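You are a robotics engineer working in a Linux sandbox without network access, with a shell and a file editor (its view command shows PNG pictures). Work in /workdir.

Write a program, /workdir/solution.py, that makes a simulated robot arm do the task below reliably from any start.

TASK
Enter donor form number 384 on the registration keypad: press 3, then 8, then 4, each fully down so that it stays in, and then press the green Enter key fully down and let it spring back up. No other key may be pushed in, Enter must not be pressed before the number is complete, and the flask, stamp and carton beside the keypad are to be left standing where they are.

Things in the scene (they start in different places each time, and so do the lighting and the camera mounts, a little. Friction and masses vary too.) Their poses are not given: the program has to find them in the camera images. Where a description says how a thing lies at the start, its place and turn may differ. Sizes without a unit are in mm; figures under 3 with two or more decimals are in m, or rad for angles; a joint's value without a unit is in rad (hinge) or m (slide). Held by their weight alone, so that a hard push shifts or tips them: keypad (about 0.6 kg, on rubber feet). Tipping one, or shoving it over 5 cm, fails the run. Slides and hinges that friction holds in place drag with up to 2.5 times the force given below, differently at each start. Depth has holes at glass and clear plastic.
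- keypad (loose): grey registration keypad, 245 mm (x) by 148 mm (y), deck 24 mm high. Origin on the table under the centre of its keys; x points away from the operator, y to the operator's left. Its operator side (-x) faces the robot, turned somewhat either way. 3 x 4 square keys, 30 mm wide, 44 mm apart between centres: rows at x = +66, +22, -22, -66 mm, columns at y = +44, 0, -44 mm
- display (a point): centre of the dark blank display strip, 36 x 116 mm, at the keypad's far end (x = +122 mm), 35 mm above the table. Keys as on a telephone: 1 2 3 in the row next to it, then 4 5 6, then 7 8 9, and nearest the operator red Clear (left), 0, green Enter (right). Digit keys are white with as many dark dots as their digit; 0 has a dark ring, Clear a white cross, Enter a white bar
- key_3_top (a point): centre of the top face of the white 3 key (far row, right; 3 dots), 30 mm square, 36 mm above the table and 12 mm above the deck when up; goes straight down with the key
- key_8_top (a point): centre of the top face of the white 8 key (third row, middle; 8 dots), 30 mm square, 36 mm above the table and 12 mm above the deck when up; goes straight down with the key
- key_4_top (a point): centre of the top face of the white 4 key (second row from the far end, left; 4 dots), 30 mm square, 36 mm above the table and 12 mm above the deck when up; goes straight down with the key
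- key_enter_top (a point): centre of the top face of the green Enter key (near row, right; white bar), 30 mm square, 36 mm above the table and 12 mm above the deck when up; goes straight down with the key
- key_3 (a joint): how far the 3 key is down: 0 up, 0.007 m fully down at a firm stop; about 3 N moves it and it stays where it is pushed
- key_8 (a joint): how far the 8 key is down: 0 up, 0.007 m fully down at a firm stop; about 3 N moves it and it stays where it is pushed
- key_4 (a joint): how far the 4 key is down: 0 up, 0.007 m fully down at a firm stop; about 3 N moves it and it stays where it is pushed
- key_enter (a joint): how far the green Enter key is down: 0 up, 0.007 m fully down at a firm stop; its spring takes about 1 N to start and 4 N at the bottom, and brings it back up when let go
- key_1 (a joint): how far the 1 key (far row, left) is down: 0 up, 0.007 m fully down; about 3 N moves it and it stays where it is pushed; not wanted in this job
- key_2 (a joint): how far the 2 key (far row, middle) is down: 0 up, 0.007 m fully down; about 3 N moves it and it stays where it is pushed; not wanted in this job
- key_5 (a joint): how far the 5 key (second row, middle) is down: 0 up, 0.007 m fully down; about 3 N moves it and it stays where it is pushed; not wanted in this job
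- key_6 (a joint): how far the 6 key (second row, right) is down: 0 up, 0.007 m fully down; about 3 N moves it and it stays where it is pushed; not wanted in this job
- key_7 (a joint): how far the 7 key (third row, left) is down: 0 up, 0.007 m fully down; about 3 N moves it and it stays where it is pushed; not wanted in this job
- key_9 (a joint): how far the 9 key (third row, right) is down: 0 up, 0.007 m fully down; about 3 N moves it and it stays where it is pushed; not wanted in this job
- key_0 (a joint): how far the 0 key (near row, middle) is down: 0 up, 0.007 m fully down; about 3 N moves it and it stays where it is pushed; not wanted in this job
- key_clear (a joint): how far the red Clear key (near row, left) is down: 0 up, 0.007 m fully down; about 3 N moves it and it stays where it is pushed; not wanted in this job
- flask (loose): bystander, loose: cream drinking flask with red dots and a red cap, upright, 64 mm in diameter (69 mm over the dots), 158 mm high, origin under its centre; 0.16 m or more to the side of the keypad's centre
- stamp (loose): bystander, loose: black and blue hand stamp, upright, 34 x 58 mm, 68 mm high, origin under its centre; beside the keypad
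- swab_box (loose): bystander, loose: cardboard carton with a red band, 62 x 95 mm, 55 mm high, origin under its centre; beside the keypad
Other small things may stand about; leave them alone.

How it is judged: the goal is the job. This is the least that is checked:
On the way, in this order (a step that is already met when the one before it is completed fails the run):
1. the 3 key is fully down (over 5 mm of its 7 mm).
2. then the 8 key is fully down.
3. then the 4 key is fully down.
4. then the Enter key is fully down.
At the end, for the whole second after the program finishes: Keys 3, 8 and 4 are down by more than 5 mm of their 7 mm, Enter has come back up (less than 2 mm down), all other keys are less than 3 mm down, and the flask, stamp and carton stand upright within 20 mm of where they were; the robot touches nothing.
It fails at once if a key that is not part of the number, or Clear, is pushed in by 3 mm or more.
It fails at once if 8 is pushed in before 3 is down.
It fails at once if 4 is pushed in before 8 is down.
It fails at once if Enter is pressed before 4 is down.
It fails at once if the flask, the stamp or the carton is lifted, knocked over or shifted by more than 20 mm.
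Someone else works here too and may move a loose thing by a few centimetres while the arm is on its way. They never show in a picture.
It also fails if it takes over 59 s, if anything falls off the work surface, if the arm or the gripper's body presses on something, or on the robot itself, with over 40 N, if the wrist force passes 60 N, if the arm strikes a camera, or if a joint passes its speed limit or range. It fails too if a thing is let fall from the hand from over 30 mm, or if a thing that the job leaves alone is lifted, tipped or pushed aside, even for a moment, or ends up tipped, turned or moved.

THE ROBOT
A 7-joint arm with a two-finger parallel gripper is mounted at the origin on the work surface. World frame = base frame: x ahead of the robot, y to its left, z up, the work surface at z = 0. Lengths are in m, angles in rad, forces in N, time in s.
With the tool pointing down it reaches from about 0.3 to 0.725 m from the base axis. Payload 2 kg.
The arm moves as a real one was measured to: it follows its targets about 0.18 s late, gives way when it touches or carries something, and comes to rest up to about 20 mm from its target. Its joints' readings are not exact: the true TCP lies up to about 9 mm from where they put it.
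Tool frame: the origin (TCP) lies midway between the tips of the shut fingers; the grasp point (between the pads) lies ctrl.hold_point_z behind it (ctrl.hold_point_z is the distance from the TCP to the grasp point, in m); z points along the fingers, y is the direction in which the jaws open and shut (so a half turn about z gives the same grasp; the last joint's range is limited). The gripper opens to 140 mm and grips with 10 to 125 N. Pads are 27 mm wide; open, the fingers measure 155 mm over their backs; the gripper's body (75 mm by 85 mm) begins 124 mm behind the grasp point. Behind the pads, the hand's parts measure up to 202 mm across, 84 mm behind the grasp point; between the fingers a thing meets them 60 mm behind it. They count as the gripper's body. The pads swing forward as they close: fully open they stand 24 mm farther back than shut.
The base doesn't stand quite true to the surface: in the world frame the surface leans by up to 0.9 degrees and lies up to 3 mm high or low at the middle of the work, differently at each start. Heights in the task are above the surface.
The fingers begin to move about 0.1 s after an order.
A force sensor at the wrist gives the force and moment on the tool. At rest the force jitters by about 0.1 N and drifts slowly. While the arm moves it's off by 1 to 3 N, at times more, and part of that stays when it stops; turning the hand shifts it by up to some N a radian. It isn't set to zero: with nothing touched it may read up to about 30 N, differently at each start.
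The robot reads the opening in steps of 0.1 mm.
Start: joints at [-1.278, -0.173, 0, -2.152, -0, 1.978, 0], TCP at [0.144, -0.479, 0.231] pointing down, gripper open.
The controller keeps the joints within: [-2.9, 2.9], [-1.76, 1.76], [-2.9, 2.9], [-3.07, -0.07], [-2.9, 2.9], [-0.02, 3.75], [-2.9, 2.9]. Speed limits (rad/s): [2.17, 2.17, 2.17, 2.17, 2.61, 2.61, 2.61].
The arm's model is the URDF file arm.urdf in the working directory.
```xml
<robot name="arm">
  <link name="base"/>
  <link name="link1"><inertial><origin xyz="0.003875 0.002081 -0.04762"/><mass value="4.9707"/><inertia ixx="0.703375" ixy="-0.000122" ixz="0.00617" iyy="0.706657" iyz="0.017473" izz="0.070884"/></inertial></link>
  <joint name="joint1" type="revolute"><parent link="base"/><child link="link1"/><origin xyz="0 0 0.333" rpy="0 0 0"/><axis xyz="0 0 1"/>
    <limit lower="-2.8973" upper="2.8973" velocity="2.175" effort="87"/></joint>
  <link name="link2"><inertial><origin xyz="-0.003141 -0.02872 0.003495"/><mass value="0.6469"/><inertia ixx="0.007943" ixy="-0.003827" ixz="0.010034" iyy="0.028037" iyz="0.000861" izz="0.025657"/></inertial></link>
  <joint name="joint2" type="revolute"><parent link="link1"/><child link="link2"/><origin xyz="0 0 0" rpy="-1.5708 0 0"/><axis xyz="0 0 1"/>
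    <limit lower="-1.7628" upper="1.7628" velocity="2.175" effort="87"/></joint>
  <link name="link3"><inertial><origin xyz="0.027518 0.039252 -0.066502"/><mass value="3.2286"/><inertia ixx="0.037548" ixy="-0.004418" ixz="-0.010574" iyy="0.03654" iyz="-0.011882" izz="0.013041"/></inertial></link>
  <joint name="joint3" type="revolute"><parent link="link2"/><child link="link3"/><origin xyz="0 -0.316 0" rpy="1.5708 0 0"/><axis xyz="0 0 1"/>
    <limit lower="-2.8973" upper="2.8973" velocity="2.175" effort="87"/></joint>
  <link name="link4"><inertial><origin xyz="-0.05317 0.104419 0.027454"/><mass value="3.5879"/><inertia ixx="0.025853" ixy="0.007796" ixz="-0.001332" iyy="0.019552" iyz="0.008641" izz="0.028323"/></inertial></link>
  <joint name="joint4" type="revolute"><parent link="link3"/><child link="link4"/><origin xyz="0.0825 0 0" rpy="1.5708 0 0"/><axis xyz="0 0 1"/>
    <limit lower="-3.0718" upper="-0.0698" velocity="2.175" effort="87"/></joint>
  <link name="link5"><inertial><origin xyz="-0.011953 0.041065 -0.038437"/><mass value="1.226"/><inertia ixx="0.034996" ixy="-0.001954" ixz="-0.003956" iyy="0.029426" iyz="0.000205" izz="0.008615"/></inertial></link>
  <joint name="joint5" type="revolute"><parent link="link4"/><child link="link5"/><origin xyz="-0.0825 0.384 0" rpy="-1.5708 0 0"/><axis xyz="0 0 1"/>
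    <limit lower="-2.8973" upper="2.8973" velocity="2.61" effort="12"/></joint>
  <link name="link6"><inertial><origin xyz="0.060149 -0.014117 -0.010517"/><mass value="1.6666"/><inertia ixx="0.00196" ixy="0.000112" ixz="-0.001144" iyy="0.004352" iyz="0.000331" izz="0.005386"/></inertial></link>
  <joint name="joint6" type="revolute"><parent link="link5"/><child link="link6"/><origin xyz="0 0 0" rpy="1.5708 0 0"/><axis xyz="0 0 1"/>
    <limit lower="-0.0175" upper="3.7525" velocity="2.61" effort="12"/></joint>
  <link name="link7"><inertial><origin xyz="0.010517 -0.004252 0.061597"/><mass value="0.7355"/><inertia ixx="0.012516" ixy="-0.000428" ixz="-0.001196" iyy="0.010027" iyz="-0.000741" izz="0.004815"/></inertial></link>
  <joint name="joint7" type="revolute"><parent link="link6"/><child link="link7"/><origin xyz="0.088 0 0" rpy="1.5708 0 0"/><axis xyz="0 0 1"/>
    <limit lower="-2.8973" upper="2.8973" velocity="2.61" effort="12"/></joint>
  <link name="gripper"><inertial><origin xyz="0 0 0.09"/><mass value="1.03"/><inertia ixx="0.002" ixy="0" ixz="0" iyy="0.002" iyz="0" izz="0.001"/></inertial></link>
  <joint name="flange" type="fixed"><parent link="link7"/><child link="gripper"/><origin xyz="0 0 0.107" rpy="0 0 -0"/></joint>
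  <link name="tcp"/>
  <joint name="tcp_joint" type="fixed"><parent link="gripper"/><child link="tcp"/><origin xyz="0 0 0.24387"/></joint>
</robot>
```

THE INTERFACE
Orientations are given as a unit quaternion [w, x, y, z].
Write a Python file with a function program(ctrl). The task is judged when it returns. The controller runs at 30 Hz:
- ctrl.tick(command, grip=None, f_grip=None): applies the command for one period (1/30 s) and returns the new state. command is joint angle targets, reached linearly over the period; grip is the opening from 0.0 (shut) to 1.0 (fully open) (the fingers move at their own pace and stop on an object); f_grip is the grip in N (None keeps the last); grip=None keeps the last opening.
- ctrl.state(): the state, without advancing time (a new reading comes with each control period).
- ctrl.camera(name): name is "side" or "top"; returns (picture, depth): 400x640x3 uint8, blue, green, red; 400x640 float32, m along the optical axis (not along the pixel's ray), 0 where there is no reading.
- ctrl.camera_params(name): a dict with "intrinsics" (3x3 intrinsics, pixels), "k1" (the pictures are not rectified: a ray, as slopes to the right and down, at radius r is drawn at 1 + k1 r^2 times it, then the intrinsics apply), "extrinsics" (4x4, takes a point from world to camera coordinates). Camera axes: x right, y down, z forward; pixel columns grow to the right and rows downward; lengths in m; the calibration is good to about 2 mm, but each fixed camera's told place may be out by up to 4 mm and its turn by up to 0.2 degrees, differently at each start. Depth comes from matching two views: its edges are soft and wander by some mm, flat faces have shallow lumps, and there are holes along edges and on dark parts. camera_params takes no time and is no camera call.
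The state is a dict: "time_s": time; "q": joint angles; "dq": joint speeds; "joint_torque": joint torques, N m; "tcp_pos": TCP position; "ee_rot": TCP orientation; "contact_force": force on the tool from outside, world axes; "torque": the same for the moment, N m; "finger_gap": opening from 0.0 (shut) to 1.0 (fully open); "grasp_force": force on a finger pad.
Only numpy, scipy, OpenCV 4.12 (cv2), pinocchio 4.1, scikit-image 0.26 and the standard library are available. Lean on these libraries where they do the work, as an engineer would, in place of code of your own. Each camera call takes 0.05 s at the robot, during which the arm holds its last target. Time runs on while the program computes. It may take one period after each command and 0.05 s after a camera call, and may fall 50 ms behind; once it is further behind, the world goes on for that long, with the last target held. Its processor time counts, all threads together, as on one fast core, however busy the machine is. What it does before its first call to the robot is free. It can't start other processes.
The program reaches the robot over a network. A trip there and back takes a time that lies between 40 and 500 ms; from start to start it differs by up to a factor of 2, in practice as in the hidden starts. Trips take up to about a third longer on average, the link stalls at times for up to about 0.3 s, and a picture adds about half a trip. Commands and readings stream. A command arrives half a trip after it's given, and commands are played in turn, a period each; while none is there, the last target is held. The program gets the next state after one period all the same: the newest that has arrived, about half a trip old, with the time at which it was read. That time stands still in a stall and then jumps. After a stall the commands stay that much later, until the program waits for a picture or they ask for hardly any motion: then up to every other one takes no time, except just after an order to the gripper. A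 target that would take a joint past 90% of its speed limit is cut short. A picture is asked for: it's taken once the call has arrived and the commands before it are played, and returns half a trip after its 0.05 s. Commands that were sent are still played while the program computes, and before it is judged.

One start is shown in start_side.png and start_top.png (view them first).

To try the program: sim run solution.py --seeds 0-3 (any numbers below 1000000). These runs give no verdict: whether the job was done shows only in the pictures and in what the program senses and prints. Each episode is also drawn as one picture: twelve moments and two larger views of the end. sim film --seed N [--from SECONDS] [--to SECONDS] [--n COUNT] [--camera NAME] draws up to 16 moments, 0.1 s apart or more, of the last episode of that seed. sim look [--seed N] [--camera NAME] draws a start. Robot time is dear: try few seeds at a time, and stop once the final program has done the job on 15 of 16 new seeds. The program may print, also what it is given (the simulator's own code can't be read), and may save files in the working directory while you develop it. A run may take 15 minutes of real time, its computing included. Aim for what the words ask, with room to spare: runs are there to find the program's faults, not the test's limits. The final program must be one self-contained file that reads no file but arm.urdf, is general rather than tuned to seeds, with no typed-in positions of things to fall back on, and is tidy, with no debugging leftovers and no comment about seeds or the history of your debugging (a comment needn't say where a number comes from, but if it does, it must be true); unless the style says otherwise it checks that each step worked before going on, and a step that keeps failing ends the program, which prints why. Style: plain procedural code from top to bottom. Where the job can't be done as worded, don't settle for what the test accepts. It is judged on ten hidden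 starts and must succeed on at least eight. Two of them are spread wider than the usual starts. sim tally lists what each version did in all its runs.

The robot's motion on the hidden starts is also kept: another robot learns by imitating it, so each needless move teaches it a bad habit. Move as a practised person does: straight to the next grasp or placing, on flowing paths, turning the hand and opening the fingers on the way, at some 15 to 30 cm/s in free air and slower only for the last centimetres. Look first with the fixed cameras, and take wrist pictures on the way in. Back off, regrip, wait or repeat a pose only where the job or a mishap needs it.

View /workdir/start_side.png

View /workdir/start_top.png

```bash
cd /workdir; ls -la; sim --help; cat arm.urdf | head -5; nproc; which python python3
```

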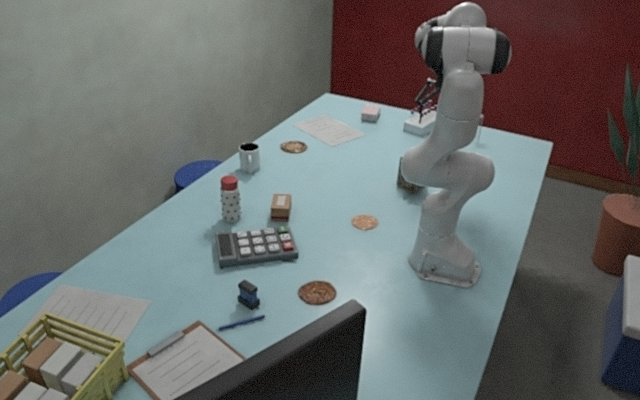

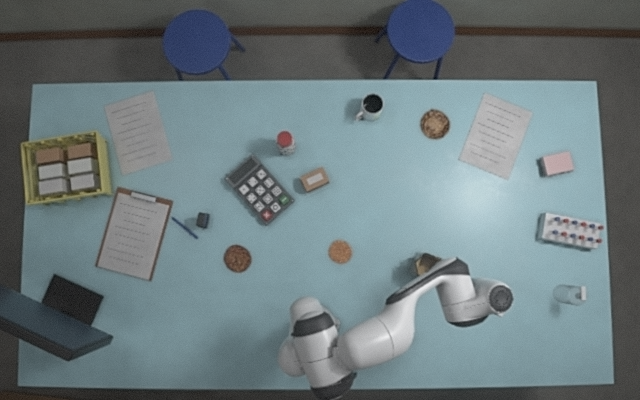

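```text
total 724
drwxr-xr-x  3 agent agent   4096 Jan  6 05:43 .
drwxr-xr-x 23 root  root    4096 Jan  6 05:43 ..
-rw-r--r--  1 agent agent   3564 Jan  1  1970 arm.urdf
drwxr-xr-x  2 agent agent   4096 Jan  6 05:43 pics
-rw-r--r--  1 agent agent 375382 Jan  1  1970 start_side.png
-rw-r--r--  1 agent agent 345159 Jan  1  1970 start_top.png
usage: sim [-h] {run,look,film,tally} ...

positional arguments:
  {run,look,film,tally}

options:
  -h, --help            show this help message and exit
<robot name="arm">
  <link name="base"/>
  <link name="link1"><inertial><origin xyz="0.003875 0.002081 -0.04762"/><mass value="4.9707"/><inertia ixx="0.703375" ixy="-0.000122" ixz="0.00617" iyy="0.706657" iyz="0.017473" izz="0.070884"/></inertial></link>
  <joint name="joint1" type="revolute"><parent link="base"/><child link="link1"/><origin xyz="0 0 0.333" rpy="0 0 0"/><axis xyz="0 0 1"/>
    <limit lower="-2.8973" upper="2.8973" velocity="2.175" effort="87"/></joint>
4
/bin/python
/bin/python3
```

```bash
cd /workdir; for c in run look film tally; do sim $c --help; done; ls pics; python -c "
import sys; print(sys.version)
import cv2, pinocchio, scipy, skimage; print('ok')
import matplotlib"
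```

```text
usage: sim run [-h] [--seeds SEEDS] [--film] program

positional arguments:
  program

options:
  -h, --help     show this help message and exit
  --seeds SEEDS
  --film
usage: sim look [-h] [--seed SEED] [--camera CAMERA]

options:
  -h, --help       show this help message and exit
  --seed SEED
  --camera CAMERA
usage: sim film [-h] [--seed SEED] [--from START] [--to STOP] [--n N]
                [--camera CAMERA]

options:
  -h, --help       show this help message and exit
  --seed SEED
  --from START
  --to STOP
  --n N
  --camera CAMERA
usage: sim tally [-h] [program]

positional arguments:
  program

options:
  -h, --help  show this help message and exit
3.13.15 (main, Aug  5 2026, 12:25:43) [GCC 15.3.0]
ok
Traceback (most recent call last):
  File "<string>", line 4, in <module>
    import matplotlib
ModuleNotFoundError: No module named 'matplotlib'
```

```bash
cd /workdir; mkdir -p dev data; cat > dev/cap.py <<'E'
import numpy as np, pickle, os, time
def program(ctrl):
    d={}
    print([a for a in dir(ctrl) if not a.startswith('_')], ctrl.hold_point_z)
    d['state']=ctrl.state()
    for n in ('top','side'):
        d[n+'_p']=ctrl.camera_params(n)
        d[n]=[]
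        for i in range(2):
            d[n].append(ctrl.camera(n)); print(ctrl.state()['time_s'])
    print(d['state'], d['top_p'], d['side_p'])
    pickle.dump(d,open('data/cap_%d.pkl'%(time.time()*1000),'wb'))
E
time sim run dev/cap.py --seeds 0-1; ls data pics
```

```text
seed 0: ran (2.08 s)
  peaks (forces smoothed over 0.04 s; joint_speed as a share of its limit): {'wrist_N': 0.1, 'joint_speed': 0.0}
  printed:
    ['Unreachable', 'camera', 'camera_params', 'hold_point_z', 'state', 'tick'] 0.0188
    0.15
    0.3417
    0.5417
    0.7333
    {'time_s': 0.0, 'q': array([-1.27800400e+00, -1.67530640e-01,  7.62868870e-06, -2.15093761e+00,
            1.63497147e-08,  1.97843021e+00,  7.72442033e-06]), 'dq': array([-0.00299144, -0.000967  , -0.00243047,  0.0002813 ,  0.00127828,
            0.00454373,  0.00049546]), 'joint_torque': array([ -0.0720608 , -26.25289254,  -0.22661074,  24.33883146,
             0.6520185 ,   2.67435077,  -0.04239448]), 'tcp_pos': array([ 0.14424808, -0.47849152,  0.22862446]), 'ee_rot': array([-0.00148354,  0.80268881, -0.59639289, -0.00199779]), 'contact_force': array([ 2.46547771,  4.47590146, -7.48037388]), 'torque': array([ 0.14352699, -0.01119256,  0.03803914]), 'grasp_force': 0.0, 'finger_gap': 0.9997928571428571} {'intrinsics': array([[501.55617803,   0.        , 314.70478187],
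           [  0.        , 501.55617803, 204.55709292],
           [  0.        ,   0.        ,   1.        ]]), 'k1': -0.06474510814841772, 'extrinsics': array([[-0.00592141, -0.99995332, -0.00763492, -0.02092814],
           [-0.99429228,  0.00670089, -0.10647989,  0.44227028],
           [ 0.10652608,  0.00696083, -0.99428554,  1.87123634],
           [ 0.        ,  0.        ,  0.        ,  1.        ]])} {'intrinsics': array([[521.04616724,   0.        , 316.03086505],
           [  0.        , 521.04616724, 201.42443397],
           [  0.        ,   0.        ,   1.        ]]), 'k1': -0.13020931348136547, 'extrinsics': array([[-0.87475828, -0.4844299 ,  0.01120839,  0.37249617],
           [-0.27221402,  0.47215078, -0.83843495,  0.17510989],
           [ 0.40087091, -0.73647899, -0.54488642,  1.57841921],
           [ 0.        ,  0.        ,  0.        ,  1.        ]])}
seed 1: ran (2.0 s)
  peaks (forces smoothed over 0.04 s; joint_speed as a share of its limit): {'wrist_N': 0.06, 'joint_speed': 0.0}
  printed:
    ['Unreachable', 'camera', 'camera_params', 'hold_point_z', 'state', 'tick'] 0.0188
    0.1333
    0.3083
    0.4917
    0.6583
    {'time_s': 0.0, 'q': array([-1.27799912e+00, -1.67537273e-01, -7.03746726e-06, -2.15094310e+00,
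            1.26882188e-06,  1.97843892e+00, -1.93132923e-06]), 'dq': array([-0.00246496, -0.00076765,  0.00368599,  0.00249225,  0.002099  ,
            0.00181602,  0.00122295]), 'joint_torque': array([  0.30665922, -26.38633129,   0.21832644,  24.32634113,
             0.67925709,   2.66659006,  -0.043999  ]), 'tcp_pos': array([ 0.14424449, -0.47849407,  0.22862594]), 'ee_rot': array([-0.00148206,  0.8026887 , -0.59639307, -0.00199274]), 'contact_force': array([ 0.5939455 , -4.45434227, -1.93397005]), 'torque': array([ 0.01246407, -0.01460381,  0.01373643]), 'grasp_force': 0.0, 'finger_gap': 0.9997928571428571} {'intrinsics': array([[501.55617803,   0.        , 314.70478187],
           [  0.        , 501.55617803, 204.55709292],
           [  0.        ,   0.        ,   1.        ]]), 'k1': -0.06474510814841772, 'extrinsics': array([[-2.05096266e-02, -9.99789033e-01, -1.11561959e-03,
            -2.66610434e-03],
           [-9.94909243e-01,  2.05196173e-02, -9.86637931e-02,
             4.37253475e-01],
           [ 9.86658704e-02, -9.13617311e-04, -9.95120199e-01,
             1.89660735e+00],
           [ 0.00000000e+00,  0.00000000e+00,  0.00000000e+00,
             1.00000000e+00]])} {'intrinsics': array([[521.04616724,   0.        , 316.03086505],
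           [  0.        , 521.04616724, 201.42443397],
           [  0.        ,   0.        ,   1.        ]]), 'k1': -0.13020931348136547, 'extrinsics': array([[-0.88625848, -0.46312888, -0.00758609,  0.382833  ],
           [-0.24767429,  0.48767032, -0.83715895,  0.15932495],
           [ 0.39141199, -0.74006034, -0.54690707,  1.60077468],
           [ 0.        ,  0.        ,  0.        ,  1.        ]])}
2 run
data:
cap_1799214253463.pkl
cap_1799214253528.pkl

pics:

real	0m9.312s
user	0m0.049s
sys	0m0.008s
```

```bash
cd /workdir; for s in 2 3 4 5 6 7; do sim look --seed $s --camera top; done; ls pics; cat > dev/v.py <<'E'
import pickle,glob,cv2,numpy as np
rows=[]
for f in sorted(glob.glob('data/cap_*'))[:2]:
    d=pickle.load(open(f,'rb'))
    im,de=d['top'][0]
    cv2.imwrite(f[:-4].replace('cap_','im_')+'.png',np.vstack([np.hstack([im,cv2.applyColorMap(np.clip((de-1.7)/.25*255,0,255).astype('u1'),2)]),np.hstack([d['side'][0][0],cv2.applyColorMap(np.clip((d['side'][0][1]-.8)/1.5*255,0,255).astype('u1'),2)])]))
E
python dev/v.py; ls data
```

```text
picture: /workdir/pics/look_1.png
picture: /workdir/pics/look_2.png
picture: /workdir/pics/look_3.png
picture: /workdir/pics/look_4.png
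picture: /workdir/pics/look_5.png
picture: /workdir/pics/look_6.png
look_1.png
look_2.png
look_3.png
look_4.png
look_5.png
look_6.png
cap_1799214253463.pkl
cap_1799214253528.pkl
im_1799214253463.png
im_1799214253528.png
```

View /workdir/data/im_1799214253463.png

```bash
cd /workdir; python -c "
import cv2,numpy as np
I=[cv2.imread(f'pics/look_{i}.png') for i in range(1,7)]
print(I[0].shape)
cv2.imwrite('data/m.png',np.vstack([np.hstack(I[i:i+2]) for i in (0,2,4)]))"
```

View /workdir/data/m.png

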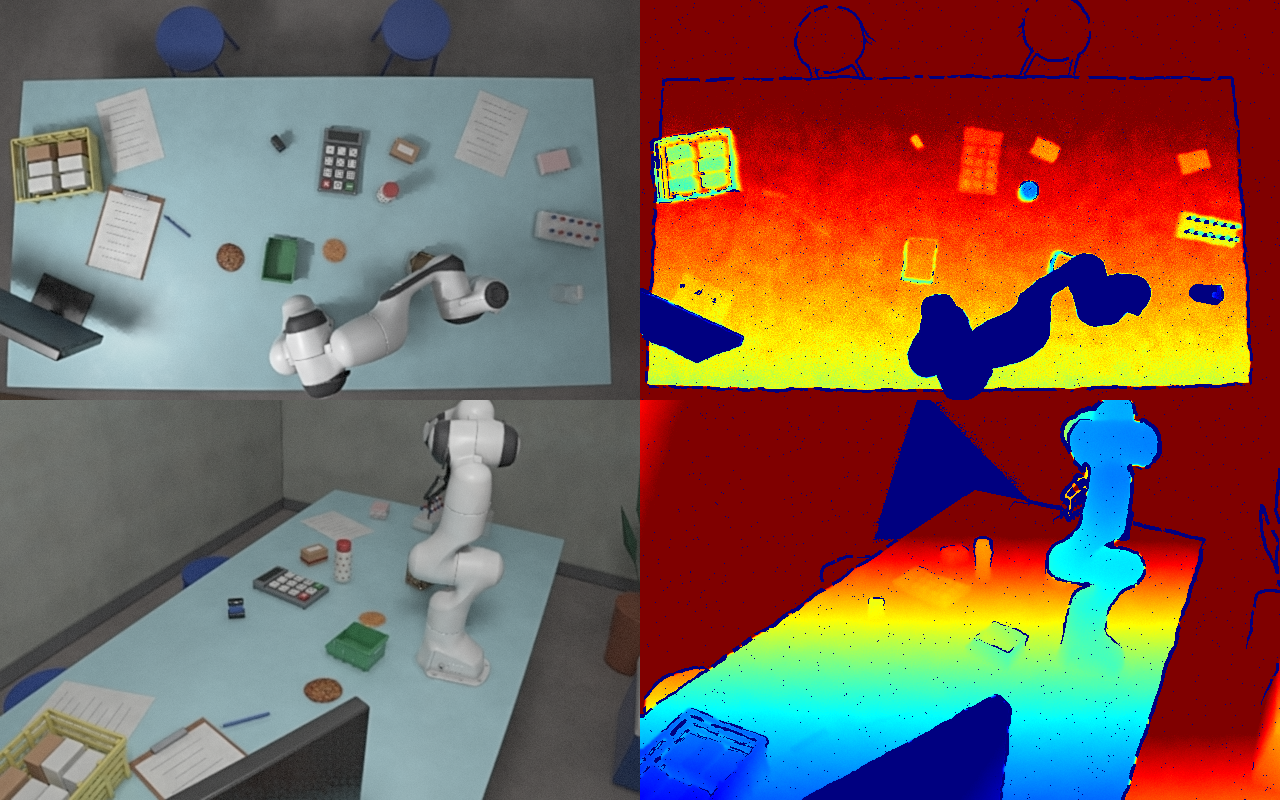

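```text
(400, 640, 3)
```

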